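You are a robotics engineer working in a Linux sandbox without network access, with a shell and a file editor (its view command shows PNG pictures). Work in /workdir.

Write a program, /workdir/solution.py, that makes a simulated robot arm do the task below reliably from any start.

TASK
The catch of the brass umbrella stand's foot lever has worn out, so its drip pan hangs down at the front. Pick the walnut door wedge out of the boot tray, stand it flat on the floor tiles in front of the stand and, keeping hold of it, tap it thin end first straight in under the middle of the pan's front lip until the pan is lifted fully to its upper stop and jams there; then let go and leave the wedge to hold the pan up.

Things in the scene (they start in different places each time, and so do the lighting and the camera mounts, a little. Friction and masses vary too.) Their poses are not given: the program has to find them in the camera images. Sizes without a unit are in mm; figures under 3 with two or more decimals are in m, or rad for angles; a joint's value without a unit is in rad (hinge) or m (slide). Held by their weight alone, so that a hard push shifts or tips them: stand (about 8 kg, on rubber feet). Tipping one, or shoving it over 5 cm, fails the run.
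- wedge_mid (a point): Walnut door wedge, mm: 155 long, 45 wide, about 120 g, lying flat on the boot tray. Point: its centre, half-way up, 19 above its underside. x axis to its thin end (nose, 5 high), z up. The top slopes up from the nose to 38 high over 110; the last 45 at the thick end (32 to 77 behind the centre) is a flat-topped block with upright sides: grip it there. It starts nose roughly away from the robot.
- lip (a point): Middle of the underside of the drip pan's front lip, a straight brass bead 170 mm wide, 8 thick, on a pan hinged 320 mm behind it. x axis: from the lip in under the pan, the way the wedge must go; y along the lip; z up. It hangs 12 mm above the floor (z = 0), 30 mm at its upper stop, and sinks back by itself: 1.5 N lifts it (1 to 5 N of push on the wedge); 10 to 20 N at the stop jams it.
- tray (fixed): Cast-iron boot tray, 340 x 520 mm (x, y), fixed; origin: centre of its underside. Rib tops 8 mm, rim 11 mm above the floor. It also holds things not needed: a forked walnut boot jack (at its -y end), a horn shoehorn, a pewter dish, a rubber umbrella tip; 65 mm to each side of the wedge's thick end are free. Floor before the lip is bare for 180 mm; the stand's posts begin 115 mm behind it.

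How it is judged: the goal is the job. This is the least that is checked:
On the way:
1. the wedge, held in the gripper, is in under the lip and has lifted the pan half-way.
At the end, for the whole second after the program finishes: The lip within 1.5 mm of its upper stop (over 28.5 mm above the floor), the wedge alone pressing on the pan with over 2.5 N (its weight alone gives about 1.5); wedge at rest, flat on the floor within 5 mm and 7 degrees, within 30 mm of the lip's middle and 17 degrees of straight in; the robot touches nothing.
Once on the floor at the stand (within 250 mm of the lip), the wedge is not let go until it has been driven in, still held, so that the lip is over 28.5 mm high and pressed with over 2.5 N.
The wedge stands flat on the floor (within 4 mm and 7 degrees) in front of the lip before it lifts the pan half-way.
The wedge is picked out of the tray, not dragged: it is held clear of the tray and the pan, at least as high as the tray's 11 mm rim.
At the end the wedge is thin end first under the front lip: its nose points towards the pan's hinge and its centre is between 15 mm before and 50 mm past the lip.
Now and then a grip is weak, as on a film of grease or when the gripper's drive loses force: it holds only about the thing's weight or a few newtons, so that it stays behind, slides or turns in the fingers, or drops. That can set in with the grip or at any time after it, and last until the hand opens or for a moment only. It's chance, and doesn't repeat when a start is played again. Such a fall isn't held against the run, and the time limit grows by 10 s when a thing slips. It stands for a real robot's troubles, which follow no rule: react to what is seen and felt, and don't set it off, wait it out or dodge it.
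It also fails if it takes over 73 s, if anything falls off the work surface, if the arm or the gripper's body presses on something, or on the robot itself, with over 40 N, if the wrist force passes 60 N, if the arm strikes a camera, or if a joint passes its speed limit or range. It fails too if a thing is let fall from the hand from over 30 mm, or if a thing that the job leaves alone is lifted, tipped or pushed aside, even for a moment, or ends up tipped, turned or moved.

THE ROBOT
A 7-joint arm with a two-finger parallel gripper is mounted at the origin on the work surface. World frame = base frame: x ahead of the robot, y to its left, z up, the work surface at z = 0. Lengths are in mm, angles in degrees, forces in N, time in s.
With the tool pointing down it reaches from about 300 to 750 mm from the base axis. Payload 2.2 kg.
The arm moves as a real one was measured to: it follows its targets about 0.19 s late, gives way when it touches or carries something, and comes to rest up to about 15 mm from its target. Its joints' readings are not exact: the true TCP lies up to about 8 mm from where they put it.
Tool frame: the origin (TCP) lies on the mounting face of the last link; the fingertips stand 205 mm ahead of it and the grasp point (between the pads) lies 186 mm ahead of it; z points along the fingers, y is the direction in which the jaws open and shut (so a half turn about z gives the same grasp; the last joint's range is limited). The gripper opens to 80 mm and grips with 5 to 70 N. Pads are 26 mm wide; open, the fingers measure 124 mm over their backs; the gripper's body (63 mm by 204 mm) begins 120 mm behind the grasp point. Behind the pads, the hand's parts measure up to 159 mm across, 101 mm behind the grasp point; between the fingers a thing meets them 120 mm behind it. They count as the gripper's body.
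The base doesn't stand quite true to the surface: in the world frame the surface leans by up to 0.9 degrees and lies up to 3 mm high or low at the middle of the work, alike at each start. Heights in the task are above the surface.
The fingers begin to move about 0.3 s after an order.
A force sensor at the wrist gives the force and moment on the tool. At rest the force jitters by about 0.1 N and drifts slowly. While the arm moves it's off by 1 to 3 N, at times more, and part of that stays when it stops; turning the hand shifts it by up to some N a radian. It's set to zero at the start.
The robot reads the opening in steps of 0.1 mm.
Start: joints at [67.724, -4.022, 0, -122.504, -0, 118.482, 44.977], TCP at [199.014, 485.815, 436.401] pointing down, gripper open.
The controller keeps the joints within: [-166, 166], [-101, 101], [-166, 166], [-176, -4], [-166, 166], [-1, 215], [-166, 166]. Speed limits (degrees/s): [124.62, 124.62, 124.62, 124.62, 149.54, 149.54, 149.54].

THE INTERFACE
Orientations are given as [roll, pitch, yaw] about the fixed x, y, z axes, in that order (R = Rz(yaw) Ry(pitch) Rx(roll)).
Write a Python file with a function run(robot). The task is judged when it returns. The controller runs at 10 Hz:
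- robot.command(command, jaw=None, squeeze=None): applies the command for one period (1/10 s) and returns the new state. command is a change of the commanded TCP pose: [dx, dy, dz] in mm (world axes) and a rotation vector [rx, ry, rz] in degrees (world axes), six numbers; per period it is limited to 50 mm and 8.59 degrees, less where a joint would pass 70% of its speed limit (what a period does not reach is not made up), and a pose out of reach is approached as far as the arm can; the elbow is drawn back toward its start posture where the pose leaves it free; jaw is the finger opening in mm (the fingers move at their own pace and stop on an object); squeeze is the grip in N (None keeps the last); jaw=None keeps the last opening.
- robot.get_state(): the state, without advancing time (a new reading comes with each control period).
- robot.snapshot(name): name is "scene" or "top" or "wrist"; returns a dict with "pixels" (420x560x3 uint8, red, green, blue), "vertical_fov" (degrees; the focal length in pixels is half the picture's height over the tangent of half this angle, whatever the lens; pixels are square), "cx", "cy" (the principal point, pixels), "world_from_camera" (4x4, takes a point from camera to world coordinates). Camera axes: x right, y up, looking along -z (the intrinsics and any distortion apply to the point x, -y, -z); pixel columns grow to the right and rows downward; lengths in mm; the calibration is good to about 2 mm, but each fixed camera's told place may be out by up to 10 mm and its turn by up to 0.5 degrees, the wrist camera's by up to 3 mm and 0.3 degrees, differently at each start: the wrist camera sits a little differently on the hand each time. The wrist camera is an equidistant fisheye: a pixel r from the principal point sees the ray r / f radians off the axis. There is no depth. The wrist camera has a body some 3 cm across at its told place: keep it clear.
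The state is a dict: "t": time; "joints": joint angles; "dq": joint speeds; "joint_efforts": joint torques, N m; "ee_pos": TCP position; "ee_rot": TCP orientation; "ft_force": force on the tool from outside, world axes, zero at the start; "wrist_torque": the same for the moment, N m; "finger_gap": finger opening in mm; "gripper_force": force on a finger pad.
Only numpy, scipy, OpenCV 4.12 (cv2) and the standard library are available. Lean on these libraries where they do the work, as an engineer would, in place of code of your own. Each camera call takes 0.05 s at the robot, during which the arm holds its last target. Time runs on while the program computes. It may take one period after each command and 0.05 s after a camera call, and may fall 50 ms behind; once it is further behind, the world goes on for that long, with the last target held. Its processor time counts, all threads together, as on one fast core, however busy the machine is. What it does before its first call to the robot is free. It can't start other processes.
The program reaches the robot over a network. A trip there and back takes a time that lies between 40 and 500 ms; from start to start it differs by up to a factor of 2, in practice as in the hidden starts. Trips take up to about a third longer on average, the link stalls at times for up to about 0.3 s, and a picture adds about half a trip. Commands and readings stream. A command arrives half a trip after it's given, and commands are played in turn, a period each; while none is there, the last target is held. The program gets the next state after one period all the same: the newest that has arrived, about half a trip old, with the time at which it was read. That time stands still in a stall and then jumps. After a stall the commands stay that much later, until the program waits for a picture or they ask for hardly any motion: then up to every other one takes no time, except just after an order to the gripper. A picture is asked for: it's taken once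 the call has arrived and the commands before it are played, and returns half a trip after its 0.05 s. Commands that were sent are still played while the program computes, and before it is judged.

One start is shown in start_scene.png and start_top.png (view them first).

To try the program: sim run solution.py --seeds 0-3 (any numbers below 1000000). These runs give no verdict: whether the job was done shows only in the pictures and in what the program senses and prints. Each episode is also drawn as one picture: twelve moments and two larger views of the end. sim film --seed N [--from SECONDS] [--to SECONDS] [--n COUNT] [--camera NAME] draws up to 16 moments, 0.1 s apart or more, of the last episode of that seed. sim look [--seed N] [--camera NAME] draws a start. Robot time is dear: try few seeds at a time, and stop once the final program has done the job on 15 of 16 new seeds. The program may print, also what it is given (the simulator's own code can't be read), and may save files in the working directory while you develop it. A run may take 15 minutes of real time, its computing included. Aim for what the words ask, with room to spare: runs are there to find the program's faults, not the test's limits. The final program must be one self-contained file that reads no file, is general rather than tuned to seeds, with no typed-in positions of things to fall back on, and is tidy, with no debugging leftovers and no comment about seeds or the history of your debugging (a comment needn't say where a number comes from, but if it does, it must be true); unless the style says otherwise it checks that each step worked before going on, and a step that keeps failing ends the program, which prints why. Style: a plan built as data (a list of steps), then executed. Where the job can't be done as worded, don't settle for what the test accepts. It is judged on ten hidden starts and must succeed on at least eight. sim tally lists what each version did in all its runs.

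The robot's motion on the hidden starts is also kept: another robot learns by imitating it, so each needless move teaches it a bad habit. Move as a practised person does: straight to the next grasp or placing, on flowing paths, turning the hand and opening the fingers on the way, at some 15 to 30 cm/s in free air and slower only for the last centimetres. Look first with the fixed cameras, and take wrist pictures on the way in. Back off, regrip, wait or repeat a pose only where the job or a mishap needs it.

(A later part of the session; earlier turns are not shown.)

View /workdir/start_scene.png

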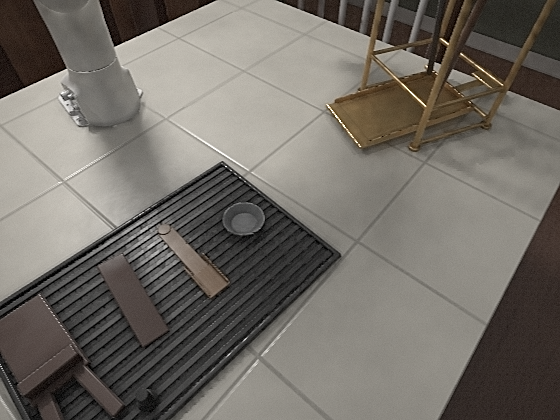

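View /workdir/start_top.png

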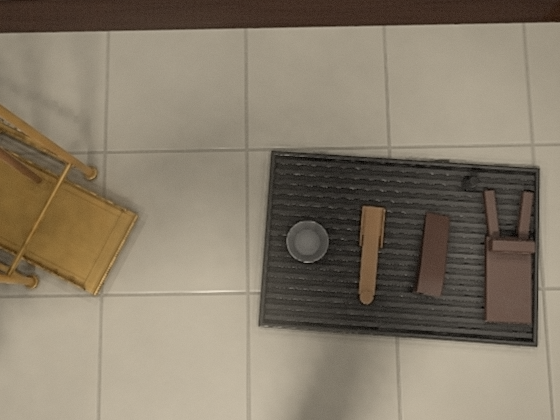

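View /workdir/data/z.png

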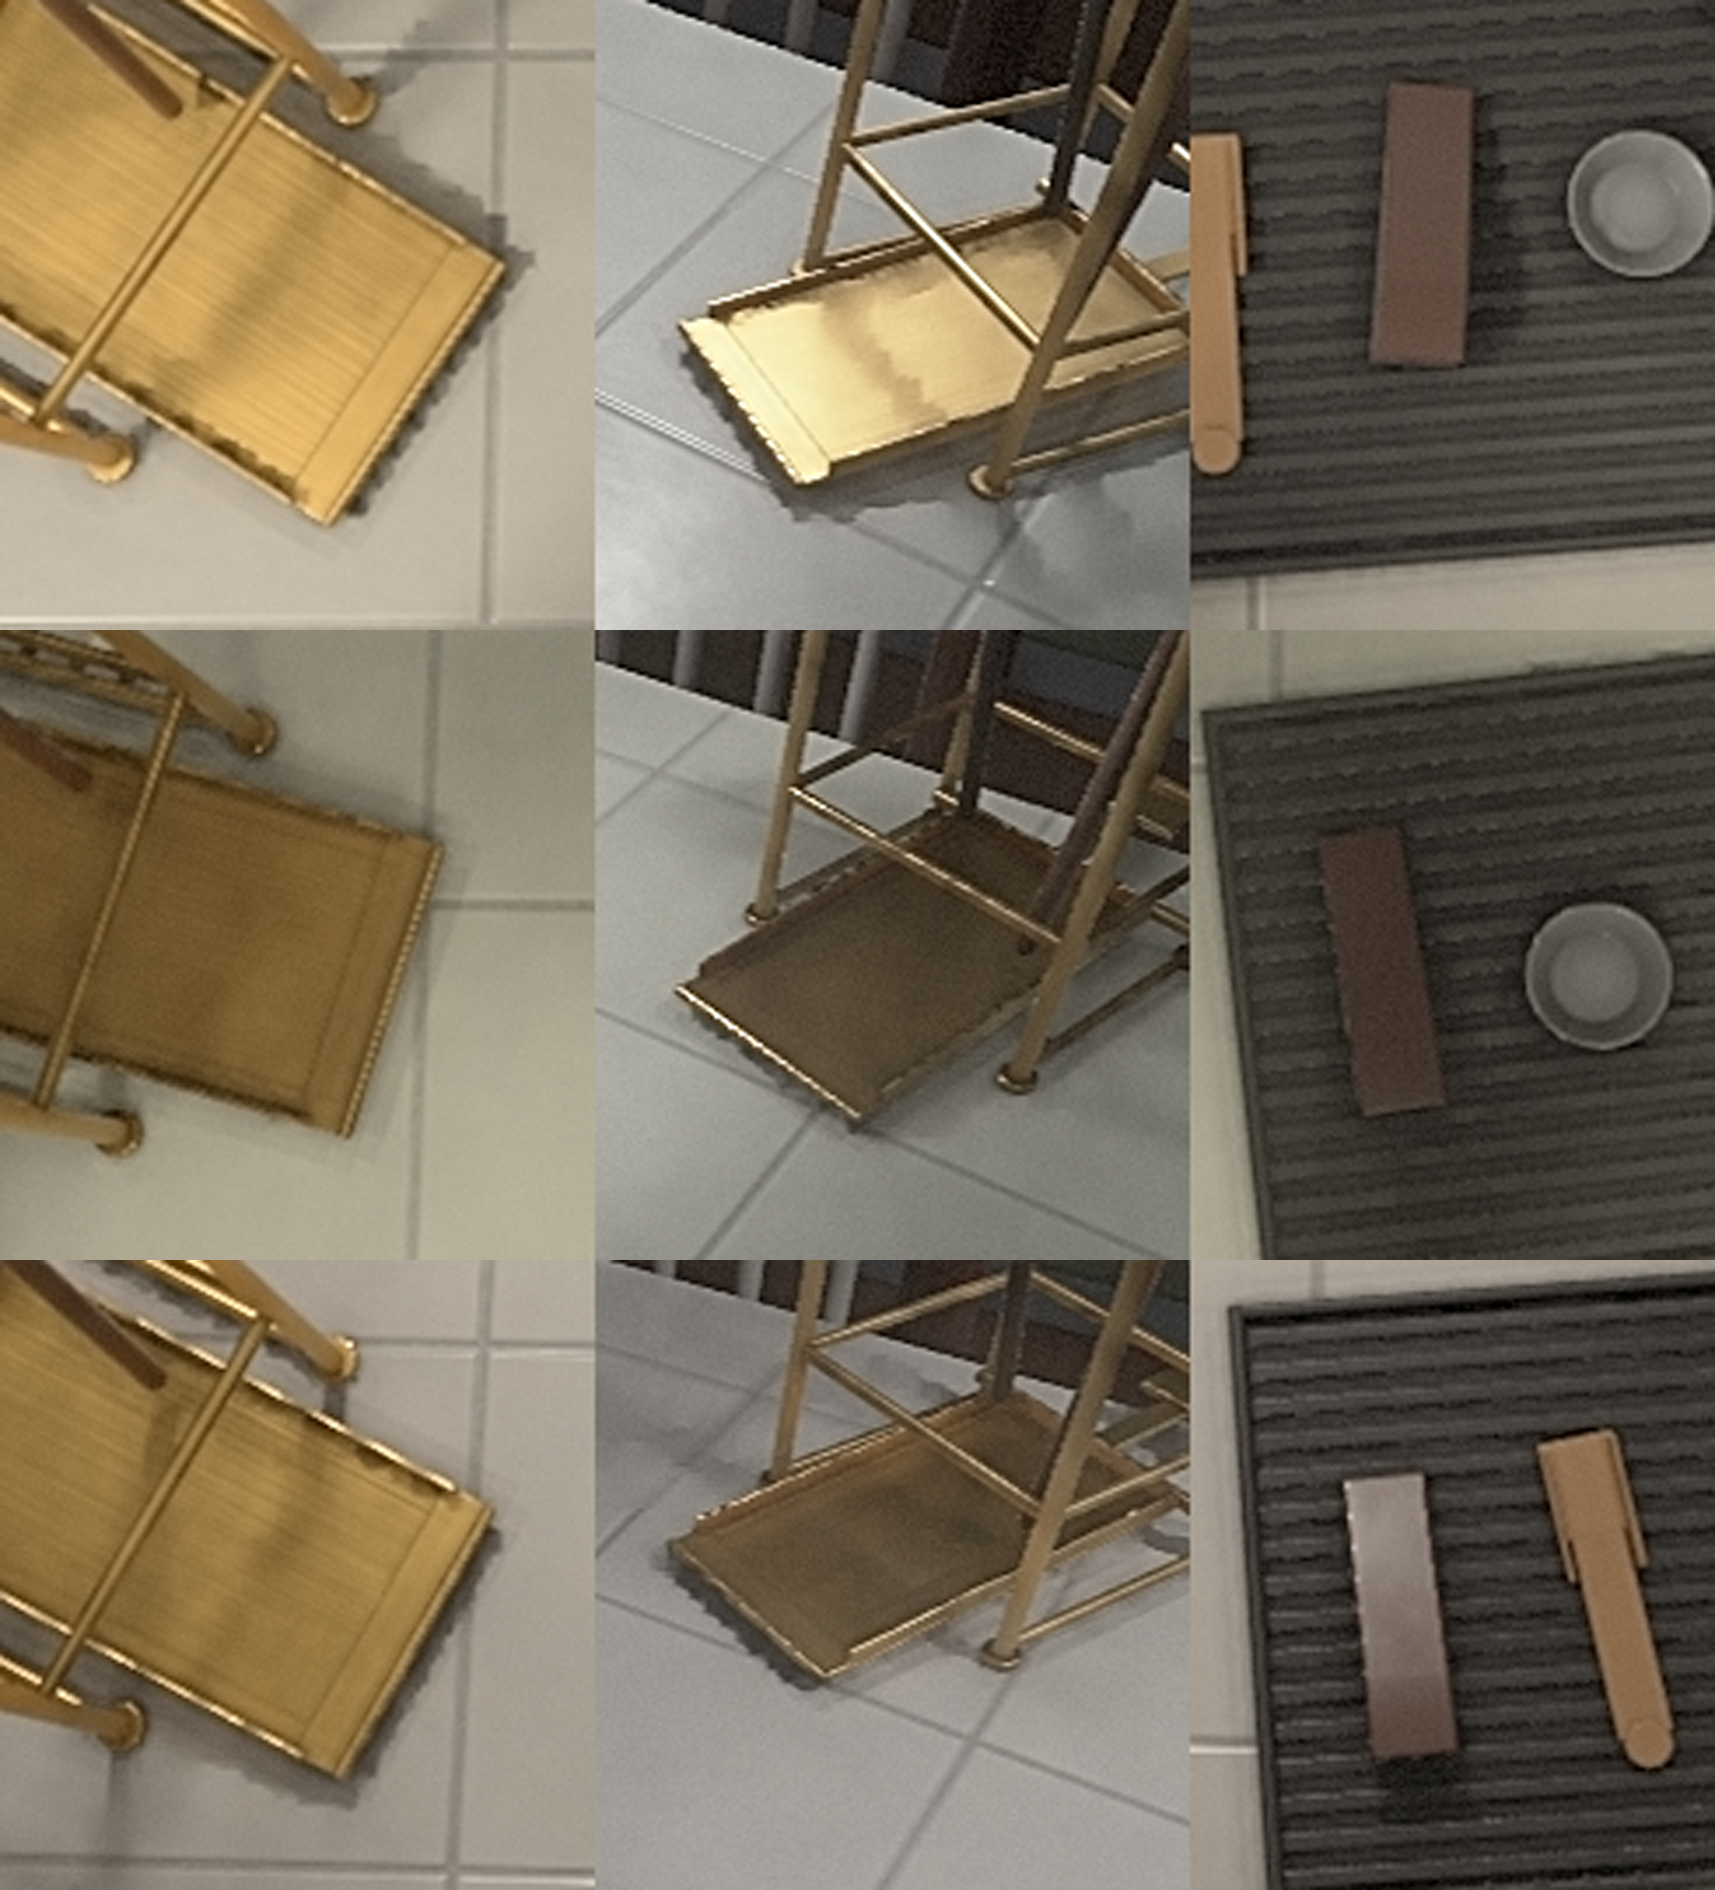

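```bash
cd /workdir; cat > dev/col.py <<'E'
import pickle,cv2,numpy as np
rows=[]
for s in (0,6,7,11):
    d=pickle.load(open(f'data/s{s}.pkl','rb'))
    r=[]
    for c in ('top','scene'):
        p=d[c]['pixels'].astype(np.float32)
        p=cv2.GaussianBlur(p,(0,0),1.0)
        q=p[::4,::4].reshape(-1,3); sat=(q.max(1)-q.min(1))/(q.max(1)+1)
        g=np.median(q[(sat<0.25)&(q.max(1)>40)]/q[(sat<0.25)&(q.max(1)>40)].mean(1,keepdims=True),0)
        p/=g; print(s,c,g)
        R,G,B=cv2.split(p); S=R+G+B+20
        r+= [np.clip((R-G)/S*1500+60,0,255),np.clip((G-B)/S*1000+60,0,255)]
    rows.append(np.hstack(r))
cv2.imwrite('data/z.png',np.vstack(rows).astype(np.uint8))
E
python3 dev/col.py
```

View /workdir/data/z.png

```text
0 top [1.0706751  1.01587    0.91332173]
0 scene [1.0129292 1.0073953 0.9790606]
6 top [1.0657995 1.0326686 0.9015712]
6 scene [1.0212874 1.0166019 0.9612124]
7 top [1.0613868 1.0071754 0.9313277]
7 scene [1.0244808  1.0021307  0.97315985]
11 top [1.0755647 1.0125042 0.9119521]
11 scene [1.0296421  0.99420357 0.9762314 ]
```

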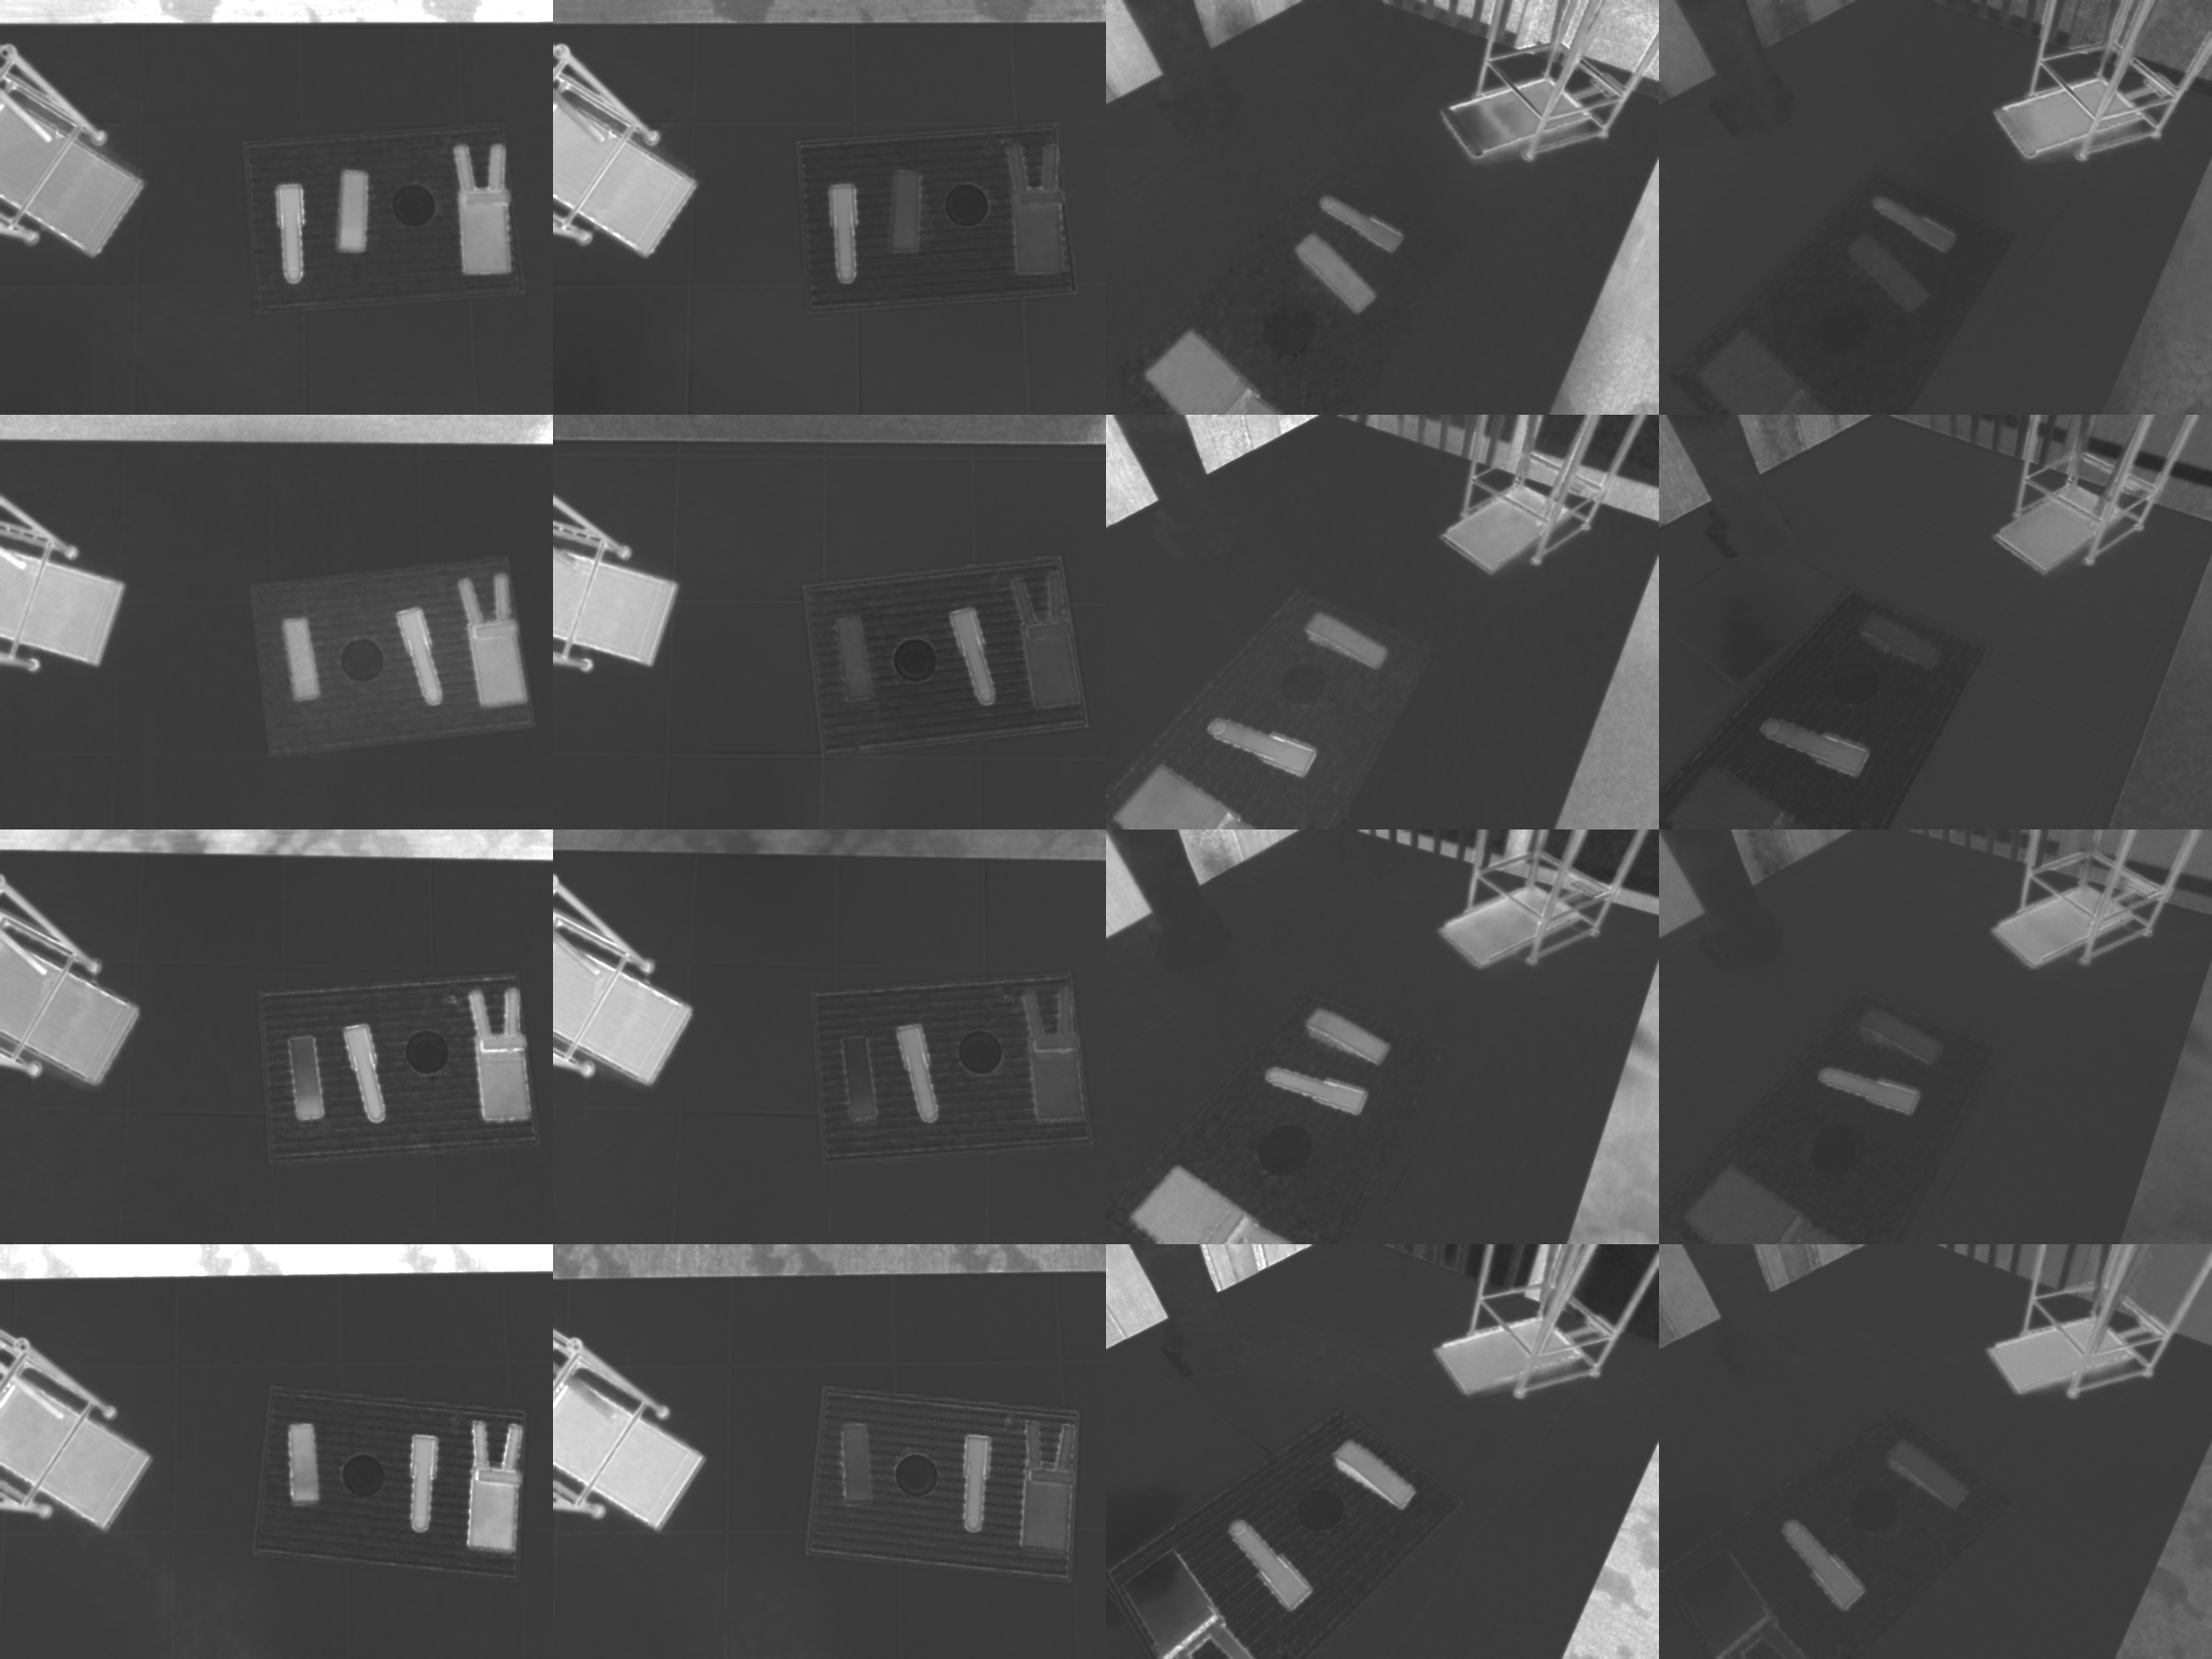

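```bash
cd /workdir; cat > dev/p1.py <<'E'
import cv2
import numpy as np
from scipy.interpolate import CubicSpline, make_interp_spline, BSpline
from scipy.optimize import least_squares
from scipy.spatial.transform import Rotation as Rot

cv2.setNumThreads(1)
UP = np.array([0.0, 0.0, 1.0])
WEDGE_PROFILE = [(-77.5, -19), (77.5, -19), (77.5, -14), (-32.5, 19), (-77.5, 19)]
WEDGE = np.array([(x, y, z) for x, z in WEDGE_PROFILE for y in (-22.5, 22.5)])

class Pose:
    def __init__(self, pos=(0, 0, 0), rot=None):
        self.pos = np.array(pos, float)
        self.rot = Rot.identity() if rot is None else rot
    def __mul__(self, o):
        return Pose(self.apply(o.pos), self.rot * o.rot)
    def inv(self):
        return Pose(-self.rot.inv().apply(self.pos), self.rot.inv())
    def apply(self, p):
        return self.rot.apply(np.array(p, float)) + self.pos
    def axis(self, i):
        return self.rot.as_matrix()[:, i]
    @property
    def yaw(self):
        x = self.axis(0)
        return np.degrees(np.arctan2(x[1], x[0]))
    def __repr__(self):
        return f"{self.pos.round(1)} {self.rot.as_euler('xyz',degrees=True).round(1)}"

def turn(axis, deg):
    return Rot.from_euler(axis, deg, degrees=True)

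class View:
    def __init__(self, shot, fisheye):
        self.fisheye = fisheye
        m = np.array(shot["world_from_camera"], float)
        self.pose = Pose(m[:3, 3], Rot.from_matrix(m[:3, :3] * [1, -1, -1]))
        self.from_world = self.pose.inv()
        rgb = cv2.GaussianBlur(shot["pixels"].astype(np.float32), (0, 0), 1.0)
        self.size = np.array(rgb.shape[1::-1])
        self.centre = np.array([shot["cx"], shot["cy"]])
        self.focal = self.size[1] / 2 / np.tan(np.radians(shot["vertical_fov"]) / 2)
        some = rgb[::8, ::8].reshape(-1, 3)
        grey = some[(np.ptp(some, axis=1) < 0.25 * some.max(1)) & (some.max(1) > 30)]
        r, g, b = (c / w for c, w in zip(cv2.split(rgb), np.median(grey / grey.mean(1, keepdims=True), 0)))
        self.red, self.yellow, self.light = r - g, g - b, r + g + b + 20
    def project(self, pts):
        p = self.from_world.apply(pts)
        rho = np.hypot(p[:, 0], p[:, 1]) + 1e-9
        r = np.arctan2(rho, p[:, 2]) if self.fisheye else rho / p[:, 2]
        return self.centre + self.focal * p[:, :2] * (r / rho)[:, None]
    def on_plane(self, px, z):
        d = (px - self.centre) / self.focal
        if self.fisheye:
            r = np.linalg.norm(d, axis=1, keepdims=True) + 1e-9
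            d = d * np.tan(r) / r
        rays = self.pose.rot.apply(np.c_[d, np.ones(len(d))])
        return self.pose.pos + rays * ((z - self.pose.pos[2]) / rays[:, 2:])

def blobs(mask, k, area):
    mask = cv2.morphologyEx(mask.astype(np.uint8), cv2.MORPH_OPEN, cv2.getStructuringElement(cv2.MORPH_ELLIPSE, (k, k)))
    cs = cv2.findContours(mask, cv2.RETR_EXTERNAL, cv2.CHAIN_APPROX_NONE)[0]
    return [c[:, 0].astype(float) for c in sorted(cs, key=cv2.contourArea, reverse=True) if cv2.contourArea(c) > area]

def outline(view, solid, pose, spacing):
    px = view.project(pose.apply(solid))
    hull = cv2.convexHull(px.astype(np.float32), returnPoints=False)[:, 0]
    pts, along = [], []
    for i, j in zip(hull, np.roll(hull, -1)):
        n = int(np.linalg.norm(px[j] - px[i]) / spacing)
        for s in (np.arange(n) + 0.5) / max(n, 1):
            pts.append(solid[i] + s * (solid[j] - solid[i]))
            along.append(0.01 * (solid[j] - solid[i]))
    pts = np.array(pts)
    at = view.project(pose.apply(pts))
    t = view.project(pose.apply(pts + along)) - at
    t /= np.linalg.norm(t, axis=1, keepdims=True)
    return pts, at, np.c_[t[:, 1], -t[:, 0]]

def fit(view, image, solid, place, spread, reaches, usable=None, floor=1.0):
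    q = np.zeros(len(spread))
    for reach in reaches:
        pts, at, out = outline(view, solid, place(q), 5 if view.fisheye else 2.5)
        ok = np.all((at > 3) & (at < view.size - 4), axis=1)
        if usable is not None:
            ok &= usable(pts, at)
        pts, at, out = pts[ok], at[ok], out[ok]
        if len(pts) < 12:
            return place(q), 0.0
        s = np.arange(-reach - 1, reach + 1.1, 0.5)
        grid = (at[:, None] + out[:, None] * s[:, None]).astype(np.float32)
        prof = cv2.remap(image, grid, None, cv2.INTER_LINEAR, borderMode=cv2.BORDER_REPLICATE)
        fall = (prof[:, :-4] - prof[:, 4:]) / 2
        best = fall.argmax(1)
        seen = fall.max(1) > floor
        edge = at + out * s[best + 2, None]
        def miss(q):
            return np.sum((view.project(place(q).apply(pts)) - edge) * out, axis=1)
        q = least_squares(lambda q: np.r_[miss(q)[seen], q / spread], q, loss="soft_l1", f_scale=0.7, max_nfev=6, x_scale='jac').x
    fit.dbg = (edge[seen], view.project(place(q).apply(pts)))
    return place(q), np.mean(seen & (abs(miss(q)) < 1.5))

def shifted(pose):
    return lambda q: Pose(pose.pos + q[:3], turn("z", q[3]) * pose.rot)

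def find_wedge(view, z=27):
    found = []
    for c in blobs((view.red > 3 + 0.012 * view.light) & (view.yellow < 0.65 * view.red), 3, 400):
        (x, y), (a, b), ang = cv2.minAreaRect(view.on_plane(c, z)[:, :2].astype(np.float32))
        if 120 < max(a, b) < 200 and 30 < min(a, b) < 90:
            yaw = (ang + (90 if b > a else 0) + 90) % 180 - 90
            found.append(fit(view, view.red, WEDGE, shifted(Pose((x, y, z), turn("z", yaw))), np.array([30, 30, 0.01, 20]), (8, 3)))
    return max(found, key=lambda f: f[1], default=(None, 0))

BEAD = [(4 * np.cos(a), 4 + 4 * np.sin(a)) for a in np.radians(np.arange(90, 271, 45))]
PAN = np.array([(x, y, z) for x, z in BEAD + [(100, 6), (100, 18)] for y in (-85, 85)])

def find_lip(view):
    found = []
    for c in blobs(view.yellow > 0.06 * view.light, 9, 1500)[:2]:
        flat = view.on_plane(c, 16)[:, :2].astype(np.float32)
        corners = cv2.approxPolyDP(flat, 9, True)[:, 0]
        for a, b in zip(corners, np.roll(corners, -1, 0)):
            if 135 < np.linalg.norm(b - a) < 200:
                mid, inward = (a + b) / 2, np.array([a[1] - b[1], b[0] - a[0]])
                if cv2.pointPolygonTest(flat, tuple(map(float, mid + 0.15 * inward)), False) < 0:
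                    inward = -inward
                guess = Pose((*mid, 12), turn("z", np.degrees(np.arctan2(inward[1], inward[0]))))
                found.append(fit(view, view.yellow, PAN, shifted(guess), np.array([30, 30, 0.01, 20]), (8, 3), lambda p, _: p[:, 0] < 70, 2.0))
    print('   lipcands',[round(f[1],2) for f in found],end='')
    return max(found, key=lambda f: f[1], default=(None, 0))
E
cat > dev/t1.py <<'E'
from p1 import *
import pickle,time
for s in range(16):
    d=pickle.load(open(f'data/s{s}.pkl','rb'))
    for c in ('top','scene'):
        t=time.process_time()
        v=View(d[c],False); w=find_wedge(v); l=find_lip(v)
        print('\t',s,c,w[0],round(w[1],2),'|',l[0],round(l[1],2),round(time.process_time()-t,3))
E
python3 dev/t1.py
```

```text
   lipcands [np.float64(0.46), np.float64(1.0), np.float64(0.7), np.float64(0.54)]	 0 top [ 566.8 -156.3   27. ] [ 0.   0.  -5.2] 1.0 | [552.1 300.3  12. ] [ 0.  0. 57.] 1.0 0.076
   lipcands [np.float64(0.48), np.float64(0.59)]	 0 scene [ 550.4 -151.1   27. ] [ 0.   0.  -6.9] 0.69 | [736.1 487.8  12. ] [  0.    0.  147.4] 0.59 0.068
   lipcands [0.0, np.float64(0.98), np.float64(0.74)]	 1 top [ 557.8 -296.5   27. ] [ 0.  0. -0.] 1.0 | [484.6 329.2  12. ] [ 0.   0.  74.6] 0.98 0.047
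   lipcands [np.float64(0.93)]	 1 scene [ 567.3 -310.2   27. ] [ 0.   0.  -0.9] 0.9 | [493.3 312.8  12. ] [ 0.   0.  74.9] 0.93 0.035
   lipcands [np.float64(0.98), np.float64(0.57)]	 2 top [564.5 -42.5  27. ] [ 0.   0.  -3.6] 0.97 | [516.1 302.6  12. ] [ 0.   0.  59.6] 0.98 0.043
   lipcands [np.float64(0.9)]	 2 scene [551.5 -35.4  27. ] [ 0.   0.  -4.2] 0.55 | [500.8 308.4  12. ] [ 0.   0.  60.6] 0.9 0.043
   lipcands [np.float64(0.16), np.float64(0.66), np.float64(1.0), np.float64(0.76)]	 3 top [ 493.3 -300.9   27. ] [0.  0.  7.3] 0.95 | [489.5 291.1  12. ] [ 0.   0.  73.8] 1.0 0.058
   lipcands []	 3 scene [ 491.  -287.1   27. ] [0.  0.  6.1] 0.99 | None 0 0.012
   lipcands [0.0, np.float64(0.75), np.float64(1.0), np.float64(0.75), np.float64(0.62), np.float64(0.58)]	 4 top [555.5 -52.5  27. ] [ 0.   0.  -9.8] 0.92 | [569.1 308.9  12. ] [ 0.  0. 59.] 1.0 0.048
   lipcands [np.float64(0.86)]	 4 scene [554.4 -48.2  27. ] [ 0.   0.  -9.7] 0.79 | [565.3 315.9  12. ] [ 0.  0. 60.] 0.86 0.02
   lipcands [np.float64(0.22), np.float64(0.72), np.float64(0.97), np.float64(0.69)]	 5 top [ 488.2 -293.3   27. ] [0.  0.  2.2] 1.0 | [561.2 323.4  12. ] [ 0.   0.  64.5] 0.97 0.037
   lipcands [np.float64(0.66), np.float64(0.79)]	 5 scene [ 488.7 -294.4   27. ] [0.  0.  1.7] 0.92 | [556.6 323.9  12. ] [ 0.   0.  66.2] 0.79 0.025
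   lipcands [0.0, np.float64(0.73), np.float64(1.0), np.float64(0.76)]	 6 top [501.8 -58.3  27. ] [0.  0.  9.6] 1.0 | [562.7 313.4  12. ] [ 0.   0.  74.3] 1.0 0.034
   lipcands [np.float64(0.4)]	 6 scene [502.7 -49.2  27. ] [0.  0.  9.9] 0.62 | [664.7 377.9  12. ] [  0.    0.  166.5] 0.4 0.031
   lipcands [np.float64(0.76), np.float64(0.94), np.float64(0.51)]	 7 top None 0 | [539.6 327.5  12. ] [ 0.   0.  64.1] 0.94 0.026
   lipcands []	 7 scene [484.4 -31.9  27. ] [0.  0.  6.8] 0.71 | None 0 0.014
   lipcands [np.float64(0.79), np.float64(0.98), np.float64(0.75)]	 8 top [ 542.7 -302.    27. ] [ 0.   0.  -3.8] 0.99 | [515.7 329.2  12. ] [ 0.   0.  79.8] 0.98 0.032
   lipcands [np.float64(0.68), np.float64(0.57)]	 8 scene [ 548.4 -294.4   27. ] [ 0.   0.  -5.1] 1.0 | [562.  588.6  12. ] [   0.    0. -102.] 0.68 0.024
   lipcands [np.float64(0.91), np.float64(0.62)]	 9 top [ 505.3 -178.8   27. ] [  0.   0. -11.] 1.0 | [552.  312.6  12. ] [ 0.   0.  62.1] 0.91 0.023
   lipcands [np.float64(0.55)]	 9 scene [ 485.1 -174.    27. ] [  0.    0.  -12.2] 0.92 | [711.4 516.3  12. ] [  0.    0.  151.6] 0.55 0.031
   lipcands [np.float64(0.95), np.float64(0.74)]	 10 top [ 521.3 -304.    27. ] [ 0.   0.  18.6] 1.0 | [576.3 294.9  12. ] [ 0.   0.  60.9] 0.95 0.024
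   lipcands [np.float64(0.71), np.float64(0.38)]	 10 scene [ 521.4 -296.4   27. ] [ 0.   0.  18.2] 0.6 | [685.8 341.4  12. ] [  0.    0.  153.9] 0.71 0.036
   lipcands [np.float64(0.16), np.float64(0.74), np.float64(1.0), np.float64(0.8), np.float64(0.63), np.float64(0.51), np.float64(0.45)]	 11 top [540.9 -38.1  27. ] [0.  0.  2.2] 0.96 | [480.7 308.3  12. ] [ 0.  0. 58.] 1.0 0.057
   lipcands [np.float64(0.51), np.float64(0.91), np.float64(0.64)]	 11 scene [541.1 -42.3  27. ] [0. 0. 2.] 1.0 | [485.8 301.7  12. ] [ 0.   0.  58.5] 0.91 0.028
   lipcands [np.float64(0.75), np.float64(0.97), np.float64(0.75), np.float64(0.84)]	 12 top [ 512.3 -175.8   27. ] [ 0.   0.  -7.6] 0.99 | [507.  337.9  12. ] [ 0.   0.  61.6] 0.97 0.04
   lipcands [np.float64(0.51), np.float64(0.93)]	 12 scene [ 514.9 -180.4   27. ] [ 0.   0.  -8.5] 1.0 | [512.  322.5  12. ] [ 0.   0.  62.8] 0.93 0.03
   lipcands [np.float64(0.46), np.float64(0.98), np.float64(0.75)]	 13 top [ 504.7 -271.3   27. ] [  0.    0.  -10.8] 1.0 | [575.9 335.2  12. ] [ 0.   0.  64.5] 0.98 0.031
   lipcands [np.float64(0.68), np.float64(0.91), np.float64(0.6)]	 13 scene [ 489.3 -271.6   27. ] [  0.    0.  -11.3] 1.0 | [563.2 329.9  12. ] [ 0.   0.  65.8] 0.91 0.032
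   lipcands [np.float64(0.36), np.float64(0.63), np.float64(0.92)]	 14 top [514.4 -59.1  27. ] [ 0.   0.  10.1] 0.88 | [573.5 332.2  12. ] [ 0.   0.  67.2] 0.92 0.033
   lipcands [np.float64(0.35), np.float64(0.77)]	 14 scene [509.4 -58.6  27. ] [ 0.  0. 10.] 0.96 | [676.9 377.2  12. ] [  0.    0.  159.9] 0.77 0.031
   lipcands [np.float64(0.14), np.float64(0.76), np.float64(1.0)]	 15 top [ 540.3 -179.1   27. ] [0.  0.  9.9] 0.98 | [548.9 330.8  12. ] [ 0.   0.  58.3] 1.0 0.032
   lipcands [np.float64(0.54), np.float64(1.0)]	 15 scene [ 537.8 -181.7   27. ] [0. 0. 8.] 1.0 | [550.1 323.3  12. ] [ 0.   0.  58.3] 1.0 0.031
```

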